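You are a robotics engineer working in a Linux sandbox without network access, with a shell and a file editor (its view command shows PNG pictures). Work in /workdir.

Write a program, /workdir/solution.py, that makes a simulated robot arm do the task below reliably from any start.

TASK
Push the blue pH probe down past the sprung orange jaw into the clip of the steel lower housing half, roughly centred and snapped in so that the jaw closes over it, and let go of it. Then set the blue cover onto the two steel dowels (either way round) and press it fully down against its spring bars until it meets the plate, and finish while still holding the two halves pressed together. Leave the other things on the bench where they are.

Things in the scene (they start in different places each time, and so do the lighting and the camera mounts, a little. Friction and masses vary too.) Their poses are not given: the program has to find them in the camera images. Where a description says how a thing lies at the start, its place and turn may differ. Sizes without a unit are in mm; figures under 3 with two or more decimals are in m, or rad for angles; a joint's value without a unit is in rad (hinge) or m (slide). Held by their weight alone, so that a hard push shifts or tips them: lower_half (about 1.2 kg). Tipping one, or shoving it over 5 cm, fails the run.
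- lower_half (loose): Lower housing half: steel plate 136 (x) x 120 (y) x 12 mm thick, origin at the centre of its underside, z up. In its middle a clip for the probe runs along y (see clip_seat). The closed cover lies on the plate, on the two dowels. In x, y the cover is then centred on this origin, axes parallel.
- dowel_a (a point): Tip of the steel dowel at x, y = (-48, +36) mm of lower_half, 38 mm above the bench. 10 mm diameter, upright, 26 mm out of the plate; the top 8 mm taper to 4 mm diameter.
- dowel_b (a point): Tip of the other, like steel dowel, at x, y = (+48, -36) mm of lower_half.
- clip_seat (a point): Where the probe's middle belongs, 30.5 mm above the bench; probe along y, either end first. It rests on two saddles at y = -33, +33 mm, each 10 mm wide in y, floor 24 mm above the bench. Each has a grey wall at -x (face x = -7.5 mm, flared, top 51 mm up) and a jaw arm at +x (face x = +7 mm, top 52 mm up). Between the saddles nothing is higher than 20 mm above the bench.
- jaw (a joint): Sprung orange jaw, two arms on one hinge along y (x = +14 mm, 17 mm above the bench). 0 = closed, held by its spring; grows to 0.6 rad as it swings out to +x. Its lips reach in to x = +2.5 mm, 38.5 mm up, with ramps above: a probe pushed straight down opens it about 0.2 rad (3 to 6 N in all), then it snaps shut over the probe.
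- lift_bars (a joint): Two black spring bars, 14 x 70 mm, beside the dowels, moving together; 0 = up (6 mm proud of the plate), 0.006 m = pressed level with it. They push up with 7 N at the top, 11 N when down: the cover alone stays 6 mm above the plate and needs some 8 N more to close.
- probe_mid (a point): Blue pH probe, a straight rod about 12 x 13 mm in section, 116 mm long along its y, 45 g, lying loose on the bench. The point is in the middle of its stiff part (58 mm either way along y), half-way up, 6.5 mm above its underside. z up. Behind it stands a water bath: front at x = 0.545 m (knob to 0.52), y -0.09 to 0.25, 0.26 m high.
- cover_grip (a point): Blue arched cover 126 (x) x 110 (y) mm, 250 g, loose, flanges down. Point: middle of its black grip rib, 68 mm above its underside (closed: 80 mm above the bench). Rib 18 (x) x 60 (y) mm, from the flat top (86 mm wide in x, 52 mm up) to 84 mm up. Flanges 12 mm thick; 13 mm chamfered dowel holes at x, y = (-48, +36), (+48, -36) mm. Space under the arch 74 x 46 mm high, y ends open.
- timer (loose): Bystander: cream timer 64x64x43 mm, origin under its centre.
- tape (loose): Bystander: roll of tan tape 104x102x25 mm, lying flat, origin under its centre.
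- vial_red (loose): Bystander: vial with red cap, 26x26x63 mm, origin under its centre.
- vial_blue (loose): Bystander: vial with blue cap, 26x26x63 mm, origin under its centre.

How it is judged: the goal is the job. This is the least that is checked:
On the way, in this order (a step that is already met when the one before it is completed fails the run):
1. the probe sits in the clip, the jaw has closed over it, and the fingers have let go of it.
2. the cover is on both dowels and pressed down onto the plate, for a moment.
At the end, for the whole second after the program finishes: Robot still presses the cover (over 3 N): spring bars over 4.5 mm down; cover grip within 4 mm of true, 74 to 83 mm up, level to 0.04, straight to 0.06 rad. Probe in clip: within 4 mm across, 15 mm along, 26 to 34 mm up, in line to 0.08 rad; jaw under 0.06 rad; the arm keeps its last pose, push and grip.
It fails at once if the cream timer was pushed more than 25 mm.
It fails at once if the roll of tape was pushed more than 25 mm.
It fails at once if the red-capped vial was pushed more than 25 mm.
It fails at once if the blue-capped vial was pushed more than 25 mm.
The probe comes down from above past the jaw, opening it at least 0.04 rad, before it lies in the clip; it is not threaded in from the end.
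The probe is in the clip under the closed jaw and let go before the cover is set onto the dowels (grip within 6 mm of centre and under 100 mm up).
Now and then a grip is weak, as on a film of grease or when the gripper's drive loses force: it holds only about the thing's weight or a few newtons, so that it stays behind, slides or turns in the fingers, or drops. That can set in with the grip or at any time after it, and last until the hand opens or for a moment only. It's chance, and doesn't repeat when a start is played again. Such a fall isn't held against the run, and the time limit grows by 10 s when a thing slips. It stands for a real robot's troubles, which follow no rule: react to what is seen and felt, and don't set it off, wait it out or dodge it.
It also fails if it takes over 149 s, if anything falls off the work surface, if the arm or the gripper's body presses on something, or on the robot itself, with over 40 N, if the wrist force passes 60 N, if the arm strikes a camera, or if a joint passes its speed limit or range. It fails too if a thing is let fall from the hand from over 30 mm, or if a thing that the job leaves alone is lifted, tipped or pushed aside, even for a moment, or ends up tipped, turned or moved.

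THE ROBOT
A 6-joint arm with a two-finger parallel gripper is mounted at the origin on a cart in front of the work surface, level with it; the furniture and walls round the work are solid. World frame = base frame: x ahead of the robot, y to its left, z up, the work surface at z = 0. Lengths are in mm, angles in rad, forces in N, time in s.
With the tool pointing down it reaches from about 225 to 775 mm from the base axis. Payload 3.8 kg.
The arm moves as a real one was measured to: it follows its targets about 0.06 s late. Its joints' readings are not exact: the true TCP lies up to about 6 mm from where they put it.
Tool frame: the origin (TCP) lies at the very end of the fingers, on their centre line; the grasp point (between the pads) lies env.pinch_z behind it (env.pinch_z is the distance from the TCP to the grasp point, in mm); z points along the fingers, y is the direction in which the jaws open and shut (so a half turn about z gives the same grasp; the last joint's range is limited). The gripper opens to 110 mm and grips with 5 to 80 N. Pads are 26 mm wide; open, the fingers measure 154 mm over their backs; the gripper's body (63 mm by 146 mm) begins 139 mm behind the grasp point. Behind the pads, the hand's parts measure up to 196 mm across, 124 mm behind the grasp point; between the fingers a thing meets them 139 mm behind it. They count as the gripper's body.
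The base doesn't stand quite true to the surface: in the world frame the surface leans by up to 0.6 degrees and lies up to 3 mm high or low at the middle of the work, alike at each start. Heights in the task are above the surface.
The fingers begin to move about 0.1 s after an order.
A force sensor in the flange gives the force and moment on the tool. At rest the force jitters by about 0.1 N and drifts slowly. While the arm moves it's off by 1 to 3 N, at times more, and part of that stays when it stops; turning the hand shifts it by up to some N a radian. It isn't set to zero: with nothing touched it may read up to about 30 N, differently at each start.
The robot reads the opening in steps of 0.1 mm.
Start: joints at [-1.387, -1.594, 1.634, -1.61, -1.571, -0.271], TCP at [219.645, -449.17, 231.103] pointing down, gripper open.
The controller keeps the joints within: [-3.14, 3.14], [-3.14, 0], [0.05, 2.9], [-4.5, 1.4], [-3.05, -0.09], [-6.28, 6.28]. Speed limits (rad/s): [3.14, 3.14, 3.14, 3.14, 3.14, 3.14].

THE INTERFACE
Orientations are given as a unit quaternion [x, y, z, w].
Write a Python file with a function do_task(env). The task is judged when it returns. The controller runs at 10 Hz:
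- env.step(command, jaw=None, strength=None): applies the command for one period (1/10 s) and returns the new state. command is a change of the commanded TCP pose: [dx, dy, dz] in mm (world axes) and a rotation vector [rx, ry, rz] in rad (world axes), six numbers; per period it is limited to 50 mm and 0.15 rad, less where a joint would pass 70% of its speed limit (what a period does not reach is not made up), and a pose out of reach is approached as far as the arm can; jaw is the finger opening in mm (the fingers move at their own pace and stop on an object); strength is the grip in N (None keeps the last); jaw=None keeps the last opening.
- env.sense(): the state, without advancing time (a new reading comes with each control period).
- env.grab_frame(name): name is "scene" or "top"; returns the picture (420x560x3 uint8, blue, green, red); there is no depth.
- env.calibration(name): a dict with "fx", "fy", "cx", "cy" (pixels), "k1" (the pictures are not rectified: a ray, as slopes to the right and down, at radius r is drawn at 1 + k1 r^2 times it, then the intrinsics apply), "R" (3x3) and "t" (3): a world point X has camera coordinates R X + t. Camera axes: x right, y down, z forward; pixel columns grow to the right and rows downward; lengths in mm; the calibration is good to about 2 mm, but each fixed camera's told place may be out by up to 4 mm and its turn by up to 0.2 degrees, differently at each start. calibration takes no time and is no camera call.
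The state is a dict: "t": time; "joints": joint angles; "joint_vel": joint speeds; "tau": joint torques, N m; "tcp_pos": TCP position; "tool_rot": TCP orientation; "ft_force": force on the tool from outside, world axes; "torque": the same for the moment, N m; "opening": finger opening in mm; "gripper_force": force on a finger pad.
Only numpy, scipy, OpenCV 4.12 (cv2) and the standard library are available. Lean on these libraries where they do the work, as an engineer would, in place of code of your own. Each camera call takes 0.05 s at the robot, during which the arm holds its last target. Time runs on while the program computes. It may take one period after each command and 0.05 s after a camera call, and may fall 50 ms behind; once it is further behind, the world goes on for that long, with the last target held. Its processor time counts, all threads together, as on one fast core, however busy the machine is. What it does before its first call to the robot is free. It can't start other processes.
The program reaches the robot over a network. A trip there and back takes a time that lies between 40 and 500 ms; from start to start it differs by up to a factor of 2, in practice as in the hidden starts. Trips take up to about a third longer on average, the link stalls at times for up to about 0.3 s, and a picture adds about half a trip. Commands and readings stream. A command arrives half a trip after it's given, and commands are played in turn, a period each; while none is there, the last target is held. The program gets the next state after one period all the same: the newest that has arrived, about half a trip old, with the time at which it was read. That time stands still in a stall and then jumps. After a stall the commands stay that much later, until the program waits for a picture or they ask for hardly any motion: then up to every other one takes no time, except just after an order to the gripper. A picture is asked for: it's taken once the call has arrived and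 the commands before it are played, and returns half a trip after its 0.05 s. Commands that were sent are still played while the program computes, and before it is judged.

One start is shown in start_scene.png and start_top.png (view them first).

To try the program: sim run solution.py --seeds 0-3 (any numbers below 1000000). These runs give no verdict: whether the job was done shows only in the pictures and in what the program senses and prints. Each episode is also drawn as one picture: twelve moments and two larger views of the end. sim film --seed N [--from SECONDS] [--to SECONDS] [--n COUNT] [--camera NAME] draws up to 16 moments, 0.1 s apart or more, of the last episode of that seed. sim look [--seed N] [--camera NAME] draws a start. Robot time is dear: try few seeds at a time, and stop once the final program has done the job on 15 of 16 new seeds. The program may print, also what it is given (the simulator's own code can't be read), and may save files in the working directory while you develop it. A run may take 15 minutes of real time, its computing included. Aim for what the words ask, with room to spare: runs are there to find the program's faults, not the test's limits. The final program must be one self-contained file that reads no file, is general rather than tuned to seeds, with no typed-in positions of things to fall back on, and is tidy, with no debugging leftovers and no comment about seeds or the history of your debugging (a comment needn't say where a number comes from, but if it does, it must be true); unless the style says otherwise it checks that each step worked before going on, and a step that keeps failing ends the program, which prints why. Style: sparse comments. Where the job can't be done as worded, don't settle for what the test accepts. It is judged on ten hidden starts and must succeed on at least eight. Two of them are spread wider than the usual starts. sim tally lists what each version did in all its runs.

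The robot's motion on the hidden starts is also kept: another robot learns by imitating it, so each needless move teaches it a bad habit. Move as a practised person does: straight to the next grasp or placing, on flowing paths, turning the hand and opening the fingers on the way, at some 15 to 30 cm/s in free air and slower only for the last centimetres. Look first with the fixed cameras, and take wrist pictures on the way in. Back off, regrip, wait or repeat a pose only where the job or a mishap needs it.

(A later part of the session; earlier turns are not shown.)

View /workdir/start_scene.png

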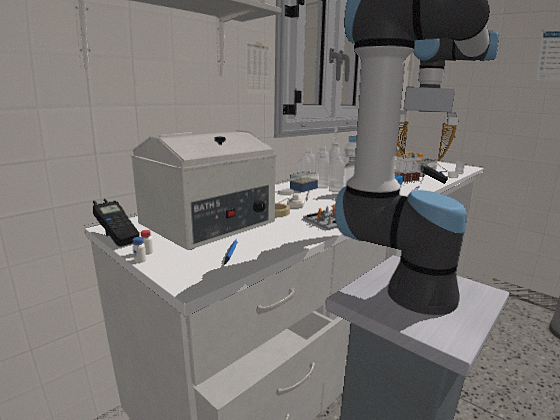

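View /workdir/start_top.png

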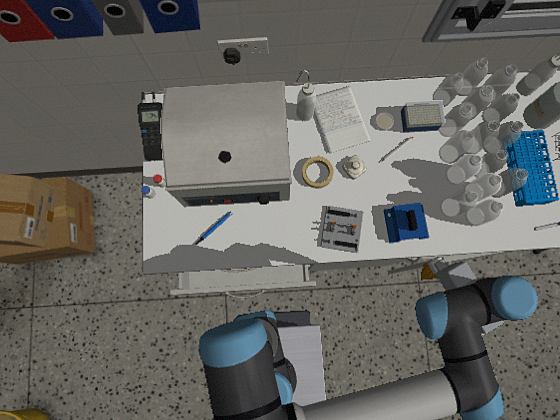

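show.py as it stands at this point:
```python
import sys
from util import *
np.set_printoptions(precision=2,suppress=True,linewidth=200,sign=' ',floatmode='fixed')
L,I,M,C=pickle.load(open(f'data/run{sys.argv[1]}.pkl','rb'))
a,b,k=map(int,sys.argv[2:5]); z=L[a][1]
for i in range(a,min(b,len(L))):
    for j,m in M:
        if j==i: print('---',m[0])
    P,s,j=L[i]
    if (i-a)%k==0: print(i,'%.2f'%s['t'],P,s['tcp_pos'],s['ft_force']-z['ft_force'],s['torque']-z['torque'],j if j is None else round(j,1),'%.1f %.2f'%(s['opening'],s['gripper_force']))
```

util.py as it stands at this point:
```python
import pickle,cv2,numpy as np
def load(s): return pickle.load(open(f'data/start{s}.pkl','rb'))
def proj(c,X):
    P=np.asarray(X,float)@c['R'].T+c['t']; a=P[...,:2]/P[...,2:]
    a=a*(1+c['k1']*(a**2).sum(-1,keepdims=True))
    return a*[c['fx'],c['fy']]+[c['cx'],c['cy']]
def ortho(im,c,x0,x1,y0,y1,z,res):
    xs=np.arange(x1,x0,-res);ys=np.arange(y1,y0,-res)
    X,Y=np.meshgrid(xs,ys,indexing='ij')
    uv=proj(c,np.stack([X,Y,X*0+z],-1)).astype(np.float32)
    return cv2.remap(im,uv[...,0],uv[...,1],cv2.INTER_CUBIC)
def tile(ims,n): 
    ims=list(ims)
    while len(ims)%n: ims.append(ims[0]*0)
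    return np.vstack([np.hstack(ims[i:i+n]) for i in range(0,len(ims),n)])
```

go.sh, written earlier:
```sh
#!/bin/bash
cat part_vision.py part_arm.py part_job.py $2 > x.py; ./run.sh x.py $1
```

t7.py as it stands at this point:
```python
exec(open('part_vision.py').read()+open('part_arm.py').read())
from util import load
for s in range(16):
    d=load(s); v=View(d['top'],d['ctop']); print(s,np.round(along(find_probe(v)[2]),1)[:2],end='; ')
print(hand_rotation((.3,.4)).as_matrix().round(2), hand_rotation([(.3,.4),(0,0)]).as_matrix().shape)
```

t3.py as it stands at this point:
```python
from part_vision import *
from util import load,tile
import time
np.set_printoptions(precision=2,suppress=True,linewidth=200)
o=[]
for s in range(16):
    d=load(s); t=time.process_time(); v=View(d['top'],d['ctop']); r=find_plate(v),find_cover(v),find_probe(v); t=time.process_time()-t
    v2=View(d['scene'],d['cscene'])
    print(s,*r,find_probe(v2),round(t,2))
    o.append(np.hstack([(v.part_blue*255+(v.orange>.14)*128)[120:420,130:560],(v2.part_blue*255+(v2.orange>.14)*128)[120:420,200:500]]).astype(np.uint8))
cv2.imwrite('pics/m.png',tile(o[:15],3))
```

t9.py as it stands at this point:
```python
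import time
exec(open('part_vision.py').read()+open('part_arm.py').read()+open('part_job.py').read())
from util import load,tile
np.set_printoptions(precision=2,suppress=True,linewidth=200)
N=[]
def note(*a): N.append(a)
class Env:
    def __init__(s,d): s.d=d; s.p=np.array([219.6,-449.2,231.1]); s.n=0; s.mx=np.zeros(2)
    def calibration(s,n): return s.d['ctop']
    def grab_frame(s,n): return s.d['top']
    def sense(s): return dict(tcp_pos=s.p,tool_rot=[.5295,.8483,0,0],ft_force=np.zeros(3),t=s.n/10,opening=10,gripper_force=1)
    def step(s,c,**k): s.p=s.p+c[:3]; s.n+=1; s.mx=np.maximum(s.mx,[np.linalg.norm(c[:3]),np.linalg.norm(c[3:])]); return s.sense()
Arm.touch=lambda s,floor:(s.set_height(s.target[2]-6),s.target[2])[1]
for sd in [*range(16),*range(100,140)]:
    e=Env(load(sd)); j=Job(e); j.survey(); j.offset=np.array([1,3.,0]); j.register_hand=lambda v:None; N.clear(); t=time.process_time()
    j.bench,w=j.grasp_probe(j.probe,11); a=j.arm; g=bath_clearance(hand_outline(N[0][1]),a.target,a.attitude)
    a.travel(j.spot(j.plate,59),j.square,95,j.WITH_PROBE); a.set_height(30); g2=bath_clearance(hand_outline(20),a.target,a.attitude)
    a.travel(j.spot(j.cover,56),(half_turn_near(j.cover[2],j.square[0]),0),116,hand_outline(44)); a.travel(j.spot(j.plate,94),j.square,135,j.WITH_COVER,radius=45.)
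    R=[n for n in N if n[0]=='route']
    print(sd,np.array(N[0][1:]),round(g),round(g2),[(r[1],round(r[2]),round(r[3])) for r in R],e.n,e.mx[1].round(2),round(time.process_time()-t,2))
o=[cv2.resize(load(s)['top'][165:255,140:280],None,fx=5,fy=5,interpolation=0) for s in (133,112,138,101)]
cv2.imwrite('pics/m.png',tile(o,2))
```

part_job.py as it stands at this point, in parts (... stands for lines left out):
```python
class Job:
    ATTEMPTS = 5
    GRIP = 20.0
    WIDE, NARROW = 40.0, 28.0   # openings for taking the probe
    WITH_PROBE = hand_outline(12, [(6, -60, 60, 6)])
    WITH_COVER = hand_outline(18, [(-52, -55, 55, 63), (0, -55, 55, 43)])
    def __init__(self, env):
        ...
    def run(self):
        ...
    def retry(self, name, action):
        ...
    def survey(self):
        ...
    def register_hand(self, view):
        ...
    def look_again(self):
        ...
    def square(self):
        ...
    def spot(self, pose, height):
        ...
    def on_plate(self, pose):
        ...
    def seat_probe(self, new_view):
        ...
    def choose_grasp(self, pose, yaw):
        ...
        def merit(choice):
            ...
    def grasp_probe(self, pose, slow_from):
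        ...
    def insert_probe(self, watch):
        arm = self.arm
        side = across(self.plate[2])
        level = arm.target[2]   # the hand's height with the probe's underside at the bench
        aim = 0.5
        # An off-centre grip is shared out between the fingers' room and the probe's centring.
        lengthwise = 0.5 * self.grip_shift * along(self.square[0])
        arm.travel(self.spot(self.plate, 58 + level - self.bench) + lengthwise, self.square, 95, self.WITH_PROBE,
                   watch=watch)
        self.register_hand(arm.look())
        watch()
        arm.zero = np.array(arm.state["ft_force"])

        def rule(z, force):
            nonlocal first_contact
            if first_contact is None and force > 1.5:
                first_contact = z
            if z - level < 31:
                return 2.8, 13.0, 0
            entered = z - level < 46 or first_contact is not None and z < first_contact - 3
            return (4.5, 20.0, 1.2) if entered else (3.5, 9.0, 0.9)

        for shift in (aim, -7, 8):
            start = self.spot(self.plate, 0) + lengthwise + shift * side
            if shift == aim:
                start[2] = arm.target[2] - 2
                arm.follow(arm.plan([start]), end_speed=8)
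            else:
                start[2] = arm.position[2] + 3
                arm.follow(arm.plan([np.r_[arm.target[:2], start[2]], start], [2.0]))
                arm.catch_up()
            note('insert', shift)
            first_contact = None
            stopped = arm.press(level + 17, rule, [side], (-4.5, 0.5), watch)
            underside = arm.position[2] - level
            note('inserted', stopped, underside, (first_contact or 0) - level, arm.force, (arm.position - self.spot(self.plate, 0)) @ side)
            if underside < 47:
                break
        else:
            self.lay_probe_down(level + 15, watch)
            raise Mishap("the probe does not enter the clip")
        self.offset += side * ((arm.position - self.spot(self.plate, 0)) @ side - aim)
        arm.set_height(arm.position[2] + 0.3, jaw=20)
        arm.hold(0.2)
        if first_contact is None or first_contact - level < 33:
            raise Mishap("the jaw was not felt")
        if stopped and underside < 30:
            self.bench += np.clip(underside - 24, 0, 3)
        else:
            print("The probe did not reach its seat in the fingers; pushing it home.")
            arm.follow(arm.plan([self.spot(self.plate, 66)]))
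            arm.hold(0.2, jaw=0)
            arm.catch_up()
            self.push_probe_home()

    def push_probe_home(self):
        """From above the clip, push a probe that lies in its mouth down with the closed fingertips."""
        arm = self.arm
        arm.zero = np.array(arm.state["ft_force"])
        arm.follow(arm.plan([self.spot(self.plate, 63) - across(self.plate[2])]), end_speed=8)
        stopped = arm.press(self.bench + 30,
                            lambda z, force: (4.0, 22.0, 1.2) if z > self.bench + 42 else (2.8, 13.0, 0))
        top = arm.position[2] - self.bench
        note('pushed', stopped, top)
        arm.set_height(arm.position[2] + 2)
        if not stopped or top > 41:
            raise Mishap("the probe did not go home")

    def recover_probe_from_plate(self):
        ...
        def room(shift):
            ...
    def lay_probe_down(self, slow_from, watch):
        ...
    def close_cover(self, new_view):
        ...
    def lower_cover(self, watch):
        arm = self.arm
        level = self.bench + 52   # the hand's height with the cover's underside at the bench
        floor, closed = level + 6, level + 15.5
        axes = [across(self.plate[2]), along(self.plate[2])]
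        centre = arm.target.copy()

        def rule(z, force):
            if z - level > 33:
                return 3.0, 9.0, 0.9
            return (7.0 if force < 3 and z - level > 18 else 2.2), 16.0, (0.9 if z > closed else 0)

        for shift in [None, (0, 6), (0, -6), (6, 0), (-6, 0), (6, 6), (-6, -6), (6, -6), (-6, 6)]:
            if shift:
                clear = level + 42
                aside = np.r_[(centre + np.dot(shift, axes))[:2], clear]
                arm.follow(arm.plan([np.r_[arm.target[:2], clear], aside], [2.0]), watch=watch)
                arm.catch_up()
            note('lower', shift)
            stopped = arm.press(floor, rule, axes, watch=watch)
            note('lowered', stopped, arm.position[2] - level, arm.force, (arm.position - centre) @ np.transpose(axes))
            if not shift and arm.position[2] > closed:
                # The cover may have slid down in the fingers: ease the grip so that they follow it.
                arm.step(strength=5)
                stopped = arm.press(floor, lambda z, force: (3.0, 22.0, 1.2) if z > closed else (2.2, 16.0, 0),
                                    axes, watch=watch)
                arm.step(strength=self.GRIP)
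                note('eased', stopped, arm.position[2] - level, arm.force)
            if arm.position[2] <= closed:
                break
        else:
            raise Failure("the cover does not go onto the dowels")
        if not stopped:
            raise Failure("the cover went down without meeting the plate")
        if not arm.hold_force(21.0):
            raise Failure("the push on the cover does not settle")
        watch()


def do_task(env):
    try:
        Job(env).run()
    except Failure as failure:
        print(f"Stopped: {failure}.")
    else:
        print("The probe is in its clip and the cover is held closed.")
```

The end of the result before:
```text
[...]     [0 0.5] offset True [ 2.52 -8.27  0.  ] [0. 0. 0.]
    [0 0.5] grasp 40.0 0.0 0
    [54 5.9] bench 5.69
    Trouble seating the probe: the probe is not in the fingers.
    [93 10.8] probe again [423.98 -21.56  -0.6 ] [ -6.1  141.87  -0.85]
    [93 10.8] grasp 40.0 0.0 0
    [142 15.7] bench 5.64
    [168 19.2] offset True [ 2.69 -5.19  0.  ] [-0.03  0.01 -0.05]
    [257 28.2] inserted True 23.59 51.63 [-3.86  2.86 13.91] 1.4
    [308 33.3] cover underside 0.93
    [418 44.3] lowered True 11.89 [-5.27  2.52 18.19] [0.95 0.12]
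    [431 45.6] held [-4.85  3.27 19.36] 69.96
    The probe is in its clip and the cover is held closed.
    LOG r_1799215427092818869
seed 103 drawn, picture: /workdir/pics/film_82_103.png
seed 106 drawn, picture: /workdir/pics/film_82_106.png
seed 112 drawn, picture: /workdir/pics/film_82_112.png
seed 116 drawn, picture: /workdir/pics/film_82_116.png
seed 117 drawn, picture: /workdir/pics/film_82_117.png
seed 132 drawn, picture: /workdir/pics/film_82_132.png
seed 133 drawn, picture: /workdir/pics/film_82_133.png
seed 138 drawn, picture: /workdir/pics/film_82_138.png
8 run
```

```bash
cd /workdir; python3 show.py 106 56 82 1; echo; python3 show.py 103 54 76 1; cat > t10.py <<'E'
exec(open('part_vision.py').read())
from util import load,tile
import sys
o=[]
for s in (132,106,117,111,123,14,11,135):
    d=load(s); v=View(d['top'],d['ctop']); q=find_plate(v); px=v.window(place(PLATE,q),3); a=px.min(0); b=px.max(0)+1
    im=cv2.resize(np.clip(d['top'][a[1]:b[1],a[0]:b[0]]*1.6,0,255).astype(np.uint8),None,fx=8,fy=8,interpolation=0)
    for sol in BARS+JAW_ARMS+[PLATE]:
        h=cv2.convexHull(((v.project(place(sol,q))-a+.5)*8).astype(np.int32)); cv2.polylines(im,[h],True,(0,255,0))
    o.append(cv2.resize(im,(490,490)))
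cv2.imwrite('pics/m.png',tile(o,4))
E
python3 t10.py
```

View /workdir/pics/m.png

```text
56 6.34 [ 464.90  131.42    5.17] [ 464.93  131.42    7.07] [ 0.00  0.00  0.00] [ 0.00  0.00  0.00] None 40.0 0.64
57 6.44 [ 464.90  131.42    7.62] [ 465.00  131.42    6.85] [-0.55 -0.09  1.68] [-0.00  0.17  0.00] None 40.0 1.55
--- bench
58 6.57 [ 464.90  131.42    7.40] [ 465.09  131.42    6.54] [-1.57 -0.09  4.86] [-0.01  0.49  0.00] 34.6 40.0 3.11
59 6.63 [ 464.90  131.42    7.19] [ 465.14  131.42    6.37] [-2.19 -0.29  6.63] [-0.02  0.73 -0.00] 29.2 40.0 4.14
60 6.72 [ 464.90  131.42    6.97] [ 465.20  131.43    6.16] [-3.58 -0.39  9.70] [-0.03  1.04  0.00] 23.8 40.0 5.46
61 6.86 [ 464.90  131.42    6.35] [ 465.24  131.43    5.93] [-4.35 -0.42 12.41] [-0.05  1.41  0.01] 18.4 40.0 7.28
62 6.96 [ 464.90  131.42    5.64] [ 465.00  131.43    7.35] [ 0.54 -0.06 -1.08] [ 0.01 -0.07  0.00] 13.0 40.0 0.02
63 7.06 [ 464.90  131.42    5.64] [ 464.99  131.42    7.59] [ 0.24 -0.43 -1.52] [ 0.01 -0.07  0.00] 0 38.7 0.00
64 7.17 [ 464.90  131.42    5.64] [ 464.91  131.42    7.25] [ 0.29 -0.23 -1.16] [ 0.00 -0.08 -0.00] 0 32.4 0.00
65 7.28 [ 464.90  131.42    5.64] [ 464.91  131.42    7.02] [-0.02 -0.27 -1.32] [-0.00 -0.07 -0.00] 0 27.0 0.00
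66 7.37 [ 464.90  131.42    5.64] [ 464.92  131.42    6.57] [-0.06  0.21 -1.22] [ 0.00 -0.05 -0.01] 0 22.3 0.05
67 7.47 [ 464.90  131.42    5.64] [ 464.87  131.43    5.90] [-1.74 -0.13  1.27] [ 0.03  0.53 -0.00] 0 16.9 1.55
--- route
68 7.57 [ 464.69  131.42    8.29] [ 464.82  131.44    5.69] [-2.57  0.01  3.05] [ 0.04  0.61  0.03] None 10.7 19.19
69 7.61 [ 464.06  131.43   16.14] [ 464.93  131.44    5.75] [-1.56  0.45  1.60] [ 0.03  0.41  0.00] None 10.5 20.43
70 7.66 [ 463.01  131.44   29.26] [ 464.93  131.44    5.75] [-1.81  0.21  2.05] [ 0.02  0.42  0.01] None 10.5 20.44
71 7.76 [ 461.51  131.21   47.26] [ 464.94  131.44    5.75] [-0.17  0.17 -0.16] [ 0.02 -0.03  0.00] None 10.1 21.02
72 7.93 [ 459.84  129.79   63.86] [ 464.98  131.42    5.72] [-0.31  0.15 -0.71] [ 0.02 -0.06  0.00] None 12.1 2.38
73 8.04 [ 458.10  126.96   77.34] [ 464.71  131.41    6.75] [ 0.28  0.06 -2.05] [ 0.01 -0.07 -0.00] None 12.1 2.22
74 8.14 [ 456.30  122.64   87.18] [ 464.17  131.40   11.49] [ 0.53  0.14 -2.68] [ 0.02 -0.06  0.01] None 11.8 2.34
75 8.24 [ 454.39  116.59   93.24] [ 463.38  131.41   21.55] [-0.36  0.92 -2.24] [ 0.01 -0.06  0.00] None 4.8 0.00
76 8.37 [ 452.85  110.59   94.96] [ 461.93  131.24   41.25] [ 1.30  0.27 -2.78] [ 0.04 -0.07  0.01] None 0.4 0.00
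77 8.45 [ 451.70  105.30   95.00] [ 460.79  130.49   55.73] [-0.16 -0.18 -1.88] [ 0.02 -0.09 -0.00] None 0.4 0.00
78 8.55 [ 451.09  102.13   95.00] [ 459.15  128.36   70.86] [ 0.13 -0.36 -2.21] [ 0.02 -0.08  0.00] None 0.4 0.00
79 8.66 [ 451.09  102.13   95.00] [ 457.20  124.42   83.35] [ 0.19 -0.04 -2.32] [ 0.03 -0.06 -0.00] 26 0.4 0.00
80 8.77 [ 451.09  102.13   95.00] [ 455.15  118.56   91.44] [ 0.24 -0.21 -1.03] [ 0.01 -0.03  0.01] 26 0.4 0.00
--- route
81 8.87 [ 450.86  102.14   97.74] [ 453.50  112.53   94.58] [ 0.06  0.10 -1.51] [-0.00 -0.05  0.01] None 0.4 0.00

--- bench
54 5.94 [425.72 -28.93   6.19] [425.84 -28.98   5.33] [ 0.00  0.00  0.00] [ 0.00  0.00  0.00] 0 40.0 3.39
55 6.04 [425.72 -28.93   6.19] [425.90 -28.99   5.23] [-0.60 -0.04  1.76] [ 0.10  0.27  0.00] 0 40.0 4.34
56 6.27 [425.72 -28.93   6.19] [425.98 -29.02   4.94] [-2.70  0.71  7.24] [ 0.32  0.92  0.00] 0 40.0 7.06
57 6.37 [425.72 -28.93   6.19] [426.02 -29.04   4.78] [-3.36  1.25 10.65] [ 0.47  1.35  0.00] 0 40.0 8.74
58 6.47 [425.72 -28.93   6.19] [426.08 -29.06   4.58] [-5.60  1.89 15.26] [ 0.67  1.90  0.01] 0 40.0 11.01
--- route
59 6.57 [425.72 -28.93   8.81] [425.93 -29.00   5.22] [-1.36  0.15  1.54] [ 0.18  0.58 -0.00] None 40.0 4.45
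60 6.67 [425.72 -28.93  16.56] [425.84 -28.96   6.28] [ 2.08 -1.41 -7.31] [-0.26 -0.69 -0.01] None 40.0 0.00
61 6.80 [425.72 -28.93  29.53] [425.72 -28.93   6.21] [ 2.30 -1.60 -6.77] [-0.33 -0.78 -0.00] None 10.2 20.00
62 6.90 [425.84 -29.33  44.44] [425.73 -28.94   6.21] [ 2.08 -1.18 -6.66] [-0.24 -0.63 -0.00] None 10.2 20.00
63 6.93 [426.42 -31.19  56.39] [425.73 -28.93   6.21] [ 1.96 -0.74 -6.61] [-0.24 -0.63 -0.01] None 10.2 20.00
64 7.03 [427.56 -34.89  67.42] [425.73 -28.93   6.20] [ 1.92 -1.29 -7.00] [-0.25 -0.68 -0.00] None 12.0 3.25
65 7.18 [429.50 -41.17  77.61] [425.61 -28.89   7.47] [ 1.99 -0.93 -7.35] [-0.24 -0.66  0.00] None 12.3 0.79
66 7.28 [431.74 -48.42  84.56] [425.51 -28.86  12.63] [ 2.61 -1.07 -7.70] [-0.24 -0.64 -0.00] None 12.1 0.78
67 7.35 [434.26 -56.57  89.38] [425.48 -28.85  18.90] [ 2.84 -1.56 -8.57] [-0.25 -0.64 -0.00] None 10.4 0.00
68 7.45 [437.51 -67.08  92.95] [425.66 -29.04  32.11] [ 2.47 -0.49 -8.10] [-0.24 -0.67 -0.01] None 1.3 0.00
69 7.52 [440.38 -76.35  94.49] [425.88 -29.35  41.94] [ 2.25  0.10 -6.60] [-0.17 -0.65  0.01] None 0.4 0.00
70 7.60 [442.31 -82.58  94.93] [426.36 -30.63  52.60] [ 1.97 -1.15 -7.45] [-0.19 -0.64  0.00] None 0.4 0.00
71 7.70 [443.29 -85.78  94.99] [427.28 -33.71  63.93] [ 1.73 -1.43 -7.70] [-0.18 -0.63 -0.01] None 0.4 0.00
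72 7.86 [443.29 -85.78  94.99] [430.28 -43.12  79.45] [ 2.05 -0.34 -6.57] [-0.21 -0.67 -0.00] 26 0.4 0.00
73 7.92 [443.29 -85.78  94.99] [431.74 -47.97  84.04] [ 1.79 -0.08 -6.17] [-0.19 -0.66  0.00] 26 0.4 0.00
--- route
74 8.03 [443.28 -85.79  97.69] [434.23 -56.14  89.03] [ 1.71 -0.15 -6.66] [-0.12 -0.66 -0.01] None 0.4 0.00
75 8.17 [442.74 -86.14 105.68] [438.61 -70.27  93.54] [ 2.15 -0.98 -7.25] [-0.17 -0.70  0.01] None 0.4 0.00
```

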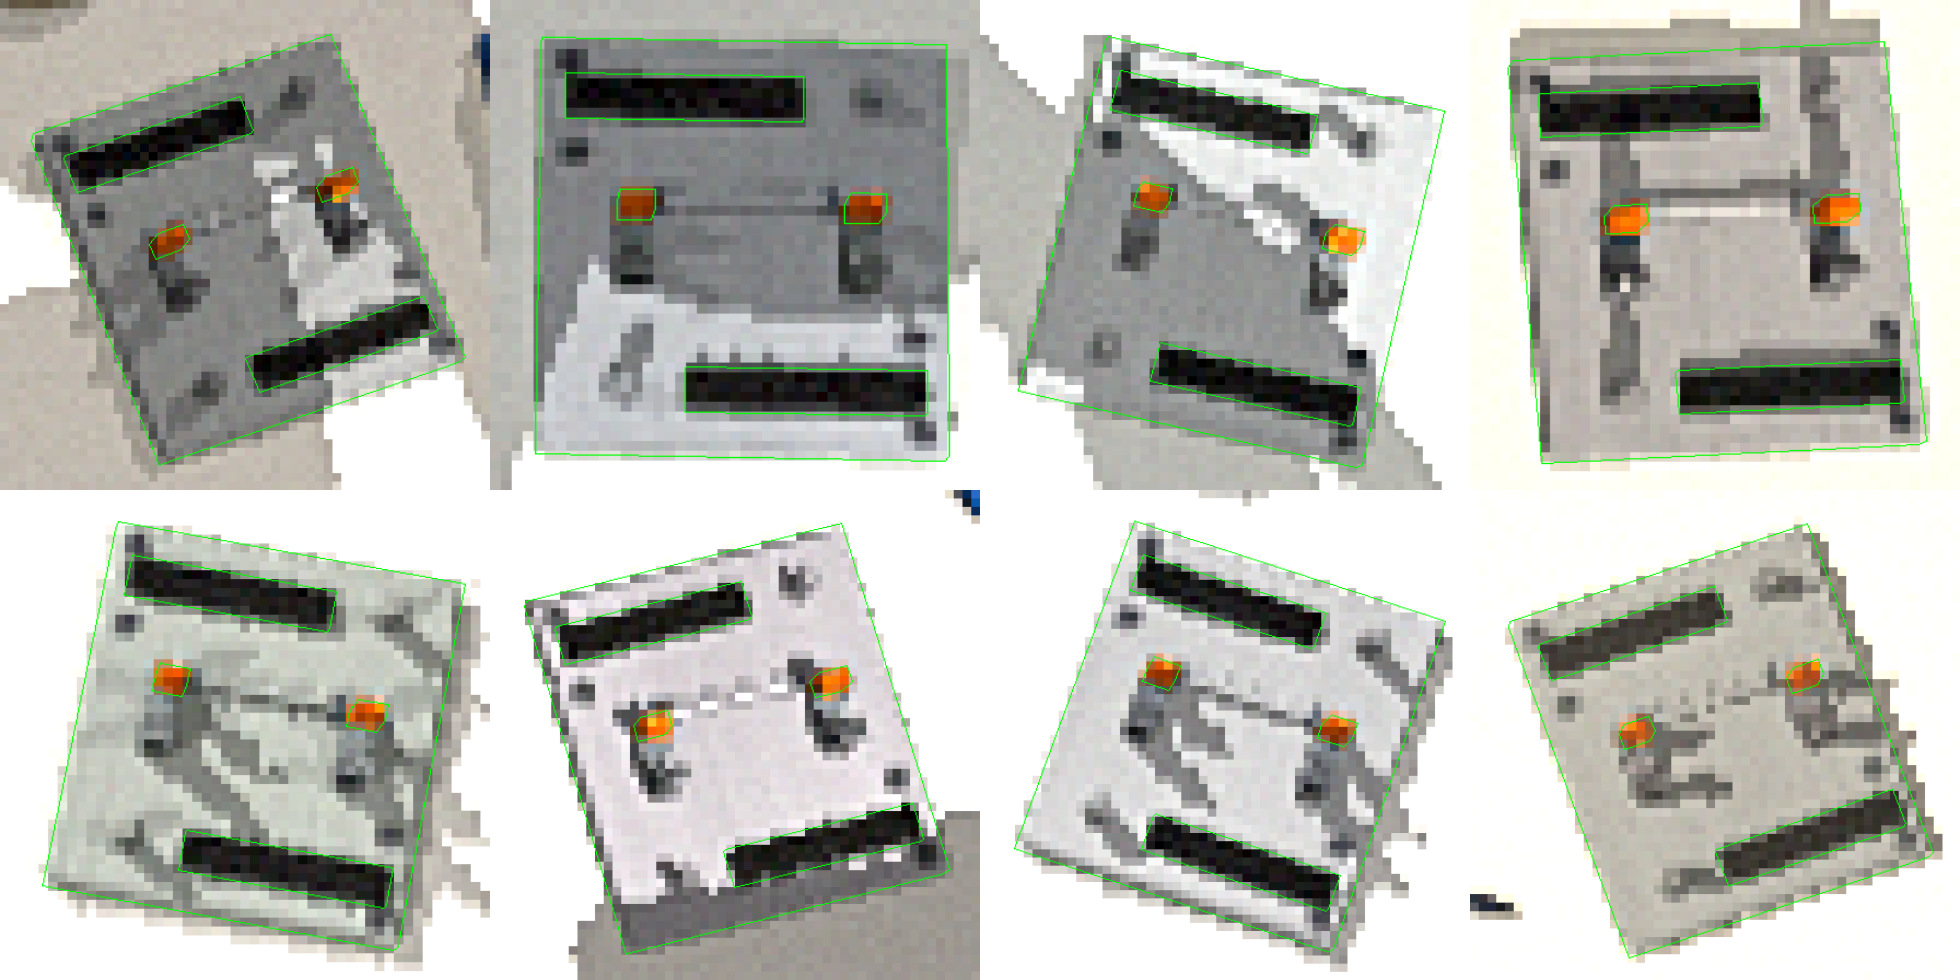

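```bash
cd /workdir; python3 show.py 132 58 228 3; cat > t11.py <<'E'
exec(open('part_vision.py').read()+open('part_arm.py').read())
from util import load,tile,pickle
import sys
o=[]
for s in sys.argv[1:]:
    L,I,M,C=pickle.load(open(f'data/run{s}.pkl','rb')); n,im,i,st=I[-1]; v=View(im,C['top']); R=Rotation.from_quat(st['tool_rot']); P=st['tcp_pos']
    h=find_hand(v,P,R); cap=R.apply(WRIST_CAP)+np.r_[h,P[2]]; px=v.window(cap,8); a=px.min(0); b=px.max(0)+1
    lev=np.median(at(v.blue,v.window(box(-15,15,-15,15,0,0)+cap.mean(0),0))); bl=v.blue/lev; pale=np.clip(np.minimum(bl-.2,1.7-bl)/.4,0,1)
    for x in (im,cv2.cvtColor((pale*255).astype(np.uint8),8)):
        z=cv2.resize(x[a[1]:b[1],a[0]:b[0]],None,fx=8,fy=8,interpolation=0); cv2.polylines(z,[cv2.convexHull(((v.project(cap)-a+.5)*8).astype(np.int32))],True,(0,0,255)); o.append(cv2.resize(z,(320,320)))
cv2.imwrite('pics/m.png',tile(o,6))
E
python3 t11.py 132 117 106 103 133 116 138 112 14
```

View /workdir/pics/m.png

```text
58 6.59 [ 437.75   77.33    5.94] [ 437.90   77.32    5.14] [ 0.00  0.00  0.00] [ 0.00  0.00  0.00] None 40.0 3.60
--- bench
61 6.89 [ 437.75   77.33    5.94] [ 438.07   77.30    4.65] [-3.02  0.31  9.55] [ 0.10  1.24 -0.00] 0 40.0 8.24
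--- route
64 7.11 [ 437.75   77.33    8.63] [ 437.99   77.31    5.03] [-1.28 -0.06  2.31] [ 0.02  0.58 -0.00] None 40.0 4.64
67 7.40 [ 437.79   76.97   43.83] [ 437.77   77.34    5.96] [ 2.54 -0.48 -6.48] [-0.07 -0.78 -0.01] None 10.2 20.00
70 7.79 [ 438.86   65.92   75.96] [ 437.68   77.34    8.03] [ 2.85 -0.62 -6.95] [-0.08 -0.80 -0.00] None 10.2 20.00
73 8.07 [ 441.57   38.03   92.84] [ 438.28   77.29   29.92] [ 3.65 -0.14 -7.43] [-0.05 -1.01 -0.01] None 10.2 20.00
76 8.40 [446.15  -9.02  95.00] [ 438.39   71.58   65.96] [ 3.04  1.09 -8.09] [ 0.03 -0.78  0.00] None 10.2 20.00
79 8.67 [455.34 -88.64  95.00] [ 440.23   52.69   87.01] [ 2.70 -0.19 -7.58] [-0.04 -0.78 -0.00] None 10.2 20.00
82 8.98 [ 468.05 -170.22   95.00] [ 443.97   14.15   94.97] [ 2.23  0.92 -7.48] [ 0.16 -0.75 -0.01] None 10.2 20.00
85 9.28 [ 482.82 -240.03   95.00] [451.31 -54.69  95.02] [ 2.37 -0.47 -7.29] [-0.09 -0.75 -0.03] None 10.2 20.00
88 9.57 [ 492.87 -279.35   87.53] [ 461.84 -132.00   95.04] [ 2.16  0.57 -8.27] [-0.05 -0.81 -0.06] None 10.2 20.00
91 9.91 [ 495.37 -289.05   65.85] [ 478.24 -220.22   95.00] [ 2.73  0.01 -7.30] [-0.23 -0.79 -0.09] None 10.2 20.00
--- offset
94 11.17 [ 496.41 -286.31   61.94] [ 495.35 -289.05   63.91] [ 1.97 -0.08 -7.39] [-0.09 -0.79 -0.11] None 10.2 20.00
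--- insert
97 11.44 [ 496.41 -286.31   59.41] [ 495.35 -289.05   63.91] [ 1.95 -0.04 -7.53] [-0.08 -0.79 -0.11] None 10.2 20.00
100 11.73 [ 496.41 -286.31   58.71] [ 496.01 -287.32   62.65] [ 2.13 -0.28 -7.43] [-0.10 -0.78 -0.11] None 10.2 20.00
103 12.00 [ 496.41 -286.31   58.04] [ 496.45 -286.33   60.09] [ 1.35  0.70 -3.32] [ 0.14 -0.52 -0.10] None 9.6 20.01
106 12.32 [ 496.41 -286.31   57.10] [ 496.61 -286.52   59.48] [-0.38  1.92  3.12] [ 0.61  0.10 -0.10] None 9.6 20.06
109 12.65 [ 496.41 -286.31   57.10] [ 496.79 -286.63   59.19] [-0.75  2.17  6.63] [ 0.71  0.09 -0.10] None 9.6 20.13
112 12.92 [ 496.41 -286.31   57.10] [ 496.80 -286.80   58.47] [-3.08  3.44 13.23] [ 1.13  0.98 -0.10] None 9.6 20.42
115 13.26 [ 496.41 -286.31   57.10] [ 496.80 -286.81   58.48] [-3.28  3.30 13.17] [ 1.14  0.98 -0.10] None 9.6 20.42
118 13.56 [ 496.41 -286.31   57.10] [ 496.80 -286.81   58.48] [-3.41  3.08 12.96] [ 1.13  0.98 -0.09] None 9.6 20.42
121 13.81 [ 496.41 -286.31   57.10] [ 496.80 -286.81   58.48] [-3.26  3.33 13.02] [ 1.14  0.98 -0.09] None 9.6 20.42
--- inserted
124 14.16 [ 494.69 -286.79   61.45] [ 496.80 -286.81   58.48] [-3.08  3.47 12.80] [ 1.14  0.97 -0.09] None 9.6 20.42
127 14.45 [ 489.19 -288.32   61.48] [ 496.80 -286.81   58.48] [-2.94  3.36 12.97] [ 1.13  0.98 -0.10] None 9.6 20.42
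130 14.70 [ 489.19 -288.32   61.48] [ 496.70 -286.64   59.12] [-0.25  2.19  2.57] [ 0.56 -0.07 -0.11] None 9.6 20.20
133 14.90 [ 489.19 -288.32   61.48] [ 493.05 -287.30   61.49] [ 2.41  0.13 -7.07] [-0.07 -0.81 -0.10] None 9.6 20.05
--- insert
136 15.37 [ 489.19 -288.32   59.45] [ 489.16 -288.30   61.44] [ 2.58  0.02 -7.87] [-0.08 -0.78 -0.11] None 9.6 20.05
139 15.62 [ 489.19 -288.32   58.35] [ 489.16 -288.30   61.44] [ 2.81  0.24 -7.38] [-0.08 -0.78 -0.10] None 9.6 20.05
142 15.96 [ 489.19 -288.32   57.62] [ 489.15 -288.30   59.43] [ 2.66  0.41 -7.59] [-0.08 -0.79 -0.10] None 9.6 20.05
145 16.25 [ 489.19 -288.32   55.97] [ 489.16 -288.30   58.52] [ 2.60  0.16 -7.52] [-0.08 -0.79 -0.10] None 9.6 20.05
148 16.56 [ 489.19 -288.32   55.12] [ 489.16 -288.30   57.66] [ 2.26 -0.00 -7.46] [-0.08 -0.78 -0.10] None 9.6 20.05
151 16.86 [ 489.19 -288.32   54.16] [ 489.16 -288.30   56.05] [ 2.46  0.22 -7.53] [-0.08 -0.78 -0.10] None 9.6 20.05
154 17.10 [ 489.19 -288.32   52.74] [ 489.20 -288.31   55.32] [ 2.63  0.27 -7.12] [-0.05 -0.89 -0.09] None 9.6 20.05
157 17.41 [ 489.28 -288.30   51.82] [ 489.29 -288.31   54.59] [ 3.20  0.55 -6.74] [-0.03 -1.04 -0.08] None 9.6 20.04
160 17.77 [ 489.61 -288.21   50.95] [ 489.57 -288.32   53.39] [ 4.27  1.10 -4.83] [ 0.17 -1.58 -0.08] None 9.6 20.05
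163 18.06 [ 490.06 -288.08   49.91] [ 489.87 -288.27   52.57] [ 5.44  1.35 -3.65] [ 0.33 -1.92 -0.08] None 9.6 20.06
166 18.30 [ 490.52 -287.95   49.09] [ 490.10 -288.25   51.99] [ 6.11  1.62 -3.06] [ 0.40 -2.15 -0.08] None 9.6 20.06
169 18.63 [ 490.94 -287.83   47.76] [ 490.63 -288.17   50.93] [ 5.65  1.61 -1.81] [ 0.35 -1.95 -0.07] None 9.6 20.07
172 18.92 [ 491.06 -287.80   46.56] [ 490.98 -288.20   50.25] [ 3.61  1.67  1.80] [ 0.45 -1.26 -0.06] None 9.6 20.09
175 19.26 [ 491.60 -287.65   45.64] [ 491.72 -288.08   48.63] [ 5.31  0.93  1.04] [ 0.26 -1.86 -0.06] None 9.6 20.06
178 19.56 [ 492.16 -287.49   44.24] [ 492.07 -288.08   47.77] [ 4.32  2.40  6.64] [ 0.81 -1.56 -0.08] None 9.8 20.02
181 19.78 [ 492.32 -287.45   43.47] [ 492.17 -288.09   47.53] [ 4.06  3.23  8.74] [ 1.01 -1.46 -0.07] None 9.8 20.06
184 20.15 [ 492.77 -287.33   42.54] [ 492.61 -287.65   45.16] [ 4.85 -0.42 -4.60] [-0.13 -1.63 -0.07] None 9.6 20.04
187 20.40 [ 492.80 -287.32   40.74] [ 492.65 -287.56   43.99] [ 4.03  0.14 -4.72] [-0.06 -1.44 -0.06] None 9.6 20.04
190 20.74 [ 492.80 -287.32   39.64] [ 492.79 -287.48   42.96] [ 2.17 -0.18 -5.31] [-0.19 -0.70 -0.06] None 9.6 20.03
193 21.03 [ 492.80 -287.32   38.14] [ 492.82 -287.42   41.08] [ 2.00 -0.21 -5.11] [-0.14 -0.62 -0.05] None 9.6 20.03
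196 21.20 [ 492.80 -287.32   36.89] [ 492.82 -287.42   40.33] [ 1.93 -0.25 -5.18] [-0.14 -0.65 -0.05] None 9.6 20.03
199 21.67 [ 492.80 -287.32   35.42] [ 492.84 -287.41   38.35] [ 1.68  0.25 -4.99] [-0.15 -0.74 -0.05] None 9.6 20.03
202 21.88 [ 492.80 -287.32   34.06] [ 492.85 -287.42   37.61] [ 2.22  0.16 -5.06] [-0.12 -0.72 -0.05] None 9.6 20.03
205 22.27 [ 492.80 -287.32   33.18] [ 492.87 -287.42   36.31] [ 2.14  0.25 -5.20] [-0.11 -0.74 -0.05] None 9.6 20.03
208 22.48 [ 492.80 -287.32   33.09] [ 492.84 -287.37   35.07] [  2.61  -0.41 -11.39] [-0.27 -0.93 -0.05] None 9.6 20.02
211 22.73 [ 492.88 -287.29   32.13] [ 492.85 -287.28   33.97] [ 2.70  0.20 -6.99] [-0.04 -0.98 -0.08] None 9.6 20.01
214 23.16 [ 492.88 -287.29   31.00] [ 492.86 -287.28   33.14] [ 2.62  0.37 -7.25] [-0.04 -0.98 -0.09] None 9.6 20.01
217 23.38 [ 492.91 -287.29   30.30] [ 492.89 -287.27   32.54] [ 2.69  0.13 -7.19] [-0.04 -0.94 -0.09] None 9.6 20.00
220 23.75 [ 492.91 -287.29   29.73] [ 493.16 -287.46   31.87] [-0.77  3.49  6.12] [ 1.03  0.24 -0.09] None 9.8 20.03
--- inserted
223 24.07 [ 492.91 -287.29   32.17] [ 493.32 -287.55   31.61] [-2.49  4.91 13.08] [ 1.60  0.83 -0.09] None 9.8 20.05
--- route
226 24.30 [ 492.91 -287.29   56.04] [ 493.43 -287.62   31.48] [-4.20  6.10 17.20] [ 1.98  1.29 -0.08] 44 9.8 20.06
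```

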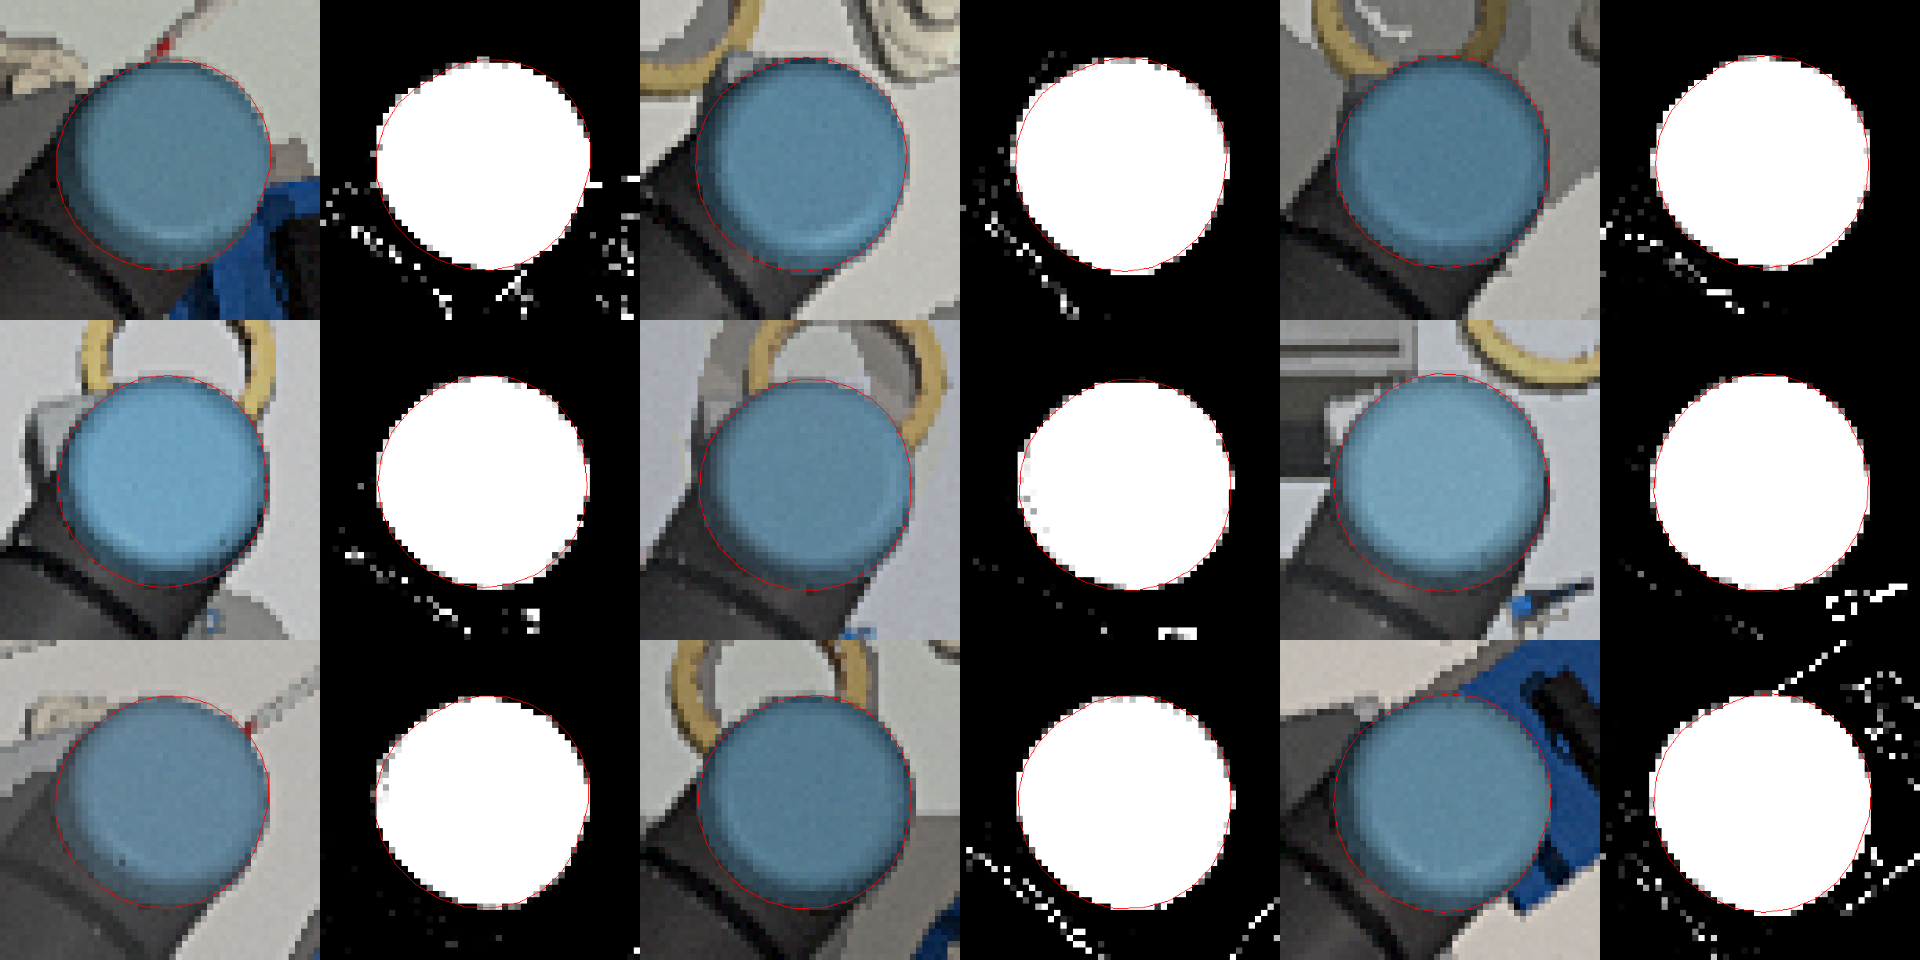

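```bash
cd /workdir; python3 - <<'E'
s=open('part_job.py').read()
s=s.replace("        aim = 0.5\n","        aim = -1.5              # the middle of the clip's mouth is nearer the wall\n")
s=s.replace("for shift in (aim, -7, 8):","for shift in (aim, aim - 6, aim + 7):")
s=s.replace("        self.offset += side * ((arm.position - self.spot(self.plate, 0)) @ side - aim)\n","        # The jaw has pushed the probe against the wall, just off the plate's centre line.\n        self.offset += side * ((arm.position - self.spot(self.plate, 0)) @ side + 0.7)\n")
s=s.replace("        if stopped and underside < 30:\n","        if stopped and 21 < underside < 30:\n            print(f\"Probe seated, its underside {underside:.1f} mm above the bench.\")\n")
s=s.replace('''            raise Mishap("the probe did not go home")
''','''            raise Mishap("the probe did not go home")
        print(f"Probe pushed home, its top {top:.1f} mm above the bench.")
''')
s=s.replace('''does not settle")
        watch()
''','''does not settle")
        watch()
        print(f"Cover held closed with {arm.force[2]:.0f} N, its underside {arm.position[2] - level:.1f} mm above the bench.")
''')
s=s.replace('''    else:
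        print("The probe is in its clip and the cover is held closed.")
''','')
s=s.replace("        aim = -1.5 ","        aim = -1.5 ")
open('part_job.py','w').write(s)
E
cat > chk.py <<'E'

_cc=Job.close_cover
def cc(self,v):
    v=self.look_again(); p=find_probe(v,30.5); note('CHECK',np.array(self.on_plate(p))); globals()['note']('plate',self.plate)
    _cc(self,None)
Job.close_cover=cc
E
(cat chk.py; cat <<'E'
_pr=Arm.press
def pr(self,floor,rule,axes=(),*a,**k):
    if len(axes)==1: floor+=23
    return _pr(self,floor,rule,axes,*a,**k)
Arm.press=pr
E
) > f5.py; ./go.sh 132 f5.py | grep -v -e route -e touch;  ./go.sh 112,103 chk.py | grep -v -e route -e touch; python3 - <<'E'
from util import *
o=[]
for s in (132,112,103):
    L,I,M,C=pickle.load(open(f'data/run{s}.pkl','rb')); pl=M[0][1][0]
    o.append(ortho(I[-1][1],C['top'],round(pl[0])-100,round(pl[0])+100,round(pl[1])-100,round(pl[1])+100,35,1/3)[:600,:600])
cv2.imwrite('pics/m.png',tile(o,3))
E
```

View /workdir/pics/m.png

```text
seed 132: ran (47.48 s, 0.12 s of it while the program computed)
  peaks (forces smoothed over 0.04 s; joint_speed as a share of its limit): {'wrist_N': 29.32, 'joint_speed': 0.45}
  printed:
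    [0 0.7] [ 495.15 -291.67    0.27] [ 523.8  -456.31    1.66] [437.52  74.73  -0.04]
    [0 0.7] offset True [0.23 2.6  0.  ] [0. 0. 0.]
    [0 0.7] grasp 40.0 0.0 0
    [59 6.6] bench 5.44
    [93 10.9] offset True [0.77 5.2  0.  ] [-0.03  0.02 -0.04]
    [95 11.2] insert -1.5
    [142 15.8] inserted False 40.0 49.15 [-2.92 -0.48  1.5 ] -1.85
    The probe did not reach its seat in the fingers; pushing it home.
    [239 25.4] pushed True 36.2
    Probe pushed home, its top 36.2 mm above the bench.
    [266 29.2] CHECK [-1.1   1.87 -0.  ]
    [266 29.2] plate [ 496.75 -291.23    0.26]
    [310 33.6] cover underside 1.3
    [347 37.4] lower None
    [417 44.4] lowered True 12.39 [-3.34  3.58 16.09] [-0.8  -0.48]
    [429 45.6] held [-3.48  3.   16.36] 70.44
    Cover held closed with 16 N, its underside 12.4 mm above the bench.
    LOG r_1799215547013553524
seed 132 drawn, picture: /workdir/pics/film_83_132.png
1 run
seed 112: ran (40.74 s, 0.12 s of it while the program computed)
  peaks (forces smoothed over 0.04 s; joint_speed as a share of its limit): {'wrist_N': 30.63, 'joint_speed': 0.47}
  printed:
    [0 0.5] [ 448.43 -185.32   -0.34] [ 489.93 -370.79    2.62] [532.25 267.97  -0.33]
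    [0 0.5] offset True [ 3.01 -3.54  0.  ] [0. 0. 0.]
    [0 0.5] grasp 28.0 0.48 10
    [38 5.1] offset True [0.17 0.24 0.  ] [-0.   -0.02 -0.03]
    [68 8.1] bench 4.48
    [109 12.9] offset True [ 2.51 -1.76  0.  ] [-0.05  0.03 -0.07]
    [111 13.1] insert -1.5
    [183 20.4] inserted True 26.78 45.43 [-4.59  3.22 13.36] -0.79
    Probe seated, its underside 26.8 mm above the bench.
    [211 23.8] CHECK [-0.68 -6.    0.01]
    [211 23.8] plate [ 448.23 -185.21   -0.35]
    [254 28.2] cover underside -0.87
    [289 31.7] lower None
    [350 37.8] lowered True 11.43 [-3.47  1.97 16.76] [-0.14 -0.14]
    [362 39.0] held [-5.13  2.85 20.99] 70.15
    Cover held closed with 21 N, its underside 11.3 mm above the bench.
    LOG r_1799215585952448358
seed 103: ran (40.21 s, 0.11 s of it while the program computed)
  peaks (forces smoothed over 0.04 s; joint_speed as a share of its limit): {'wrist_N': 28.95, 'joint_speed': 0.48}
  printed:
    [0 0.6] [ 465.46 -157.37    0.25] [ 531.55 -461.44    0.74] [423.2  -20.66  -0.58]
    [0 0.6] offset True [ 2.52 -8.27  0.  ] [0. 0. 0.]
    [0 0.6] grasp 40.0 0.0 0
    [54 5.9] bench 5.68
    [80 9.5] offset True [ 2.7  -5.27  0.  ] [-0.02  0.02 -0.03]
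    [82 9.7] insert -1.5
    [171 18.6] inserted True 23.66 48.77 [-3.86  2.34 15.26] -1.02
    Probe seated, its underside 23.7 mm above the bench.
    [200 22.3] CHECK [-0.91  0.66 -0.  ]
    [200 22.3] plate [ 466.93 -157.21    0.24]
    [244 26.8] cover underside 1.1
    [283 30.7] lower None
    [348 37.1] lowered True 11.99 [-4.37  3.2  16.6 ] [-0.44  0.23]
    [359 38.3] held [-4.68  2.99 19.23] 70.16
    Cover held closed with 19 N, its underside 11.9 mm above the bench.
    LOG r_1799215585440026364
seed 103 drawn, picture: /workdir/pics/film_85_103.png
seed 112 drawn, picture: /workdir/pics/film_85_112.png
2 run
```

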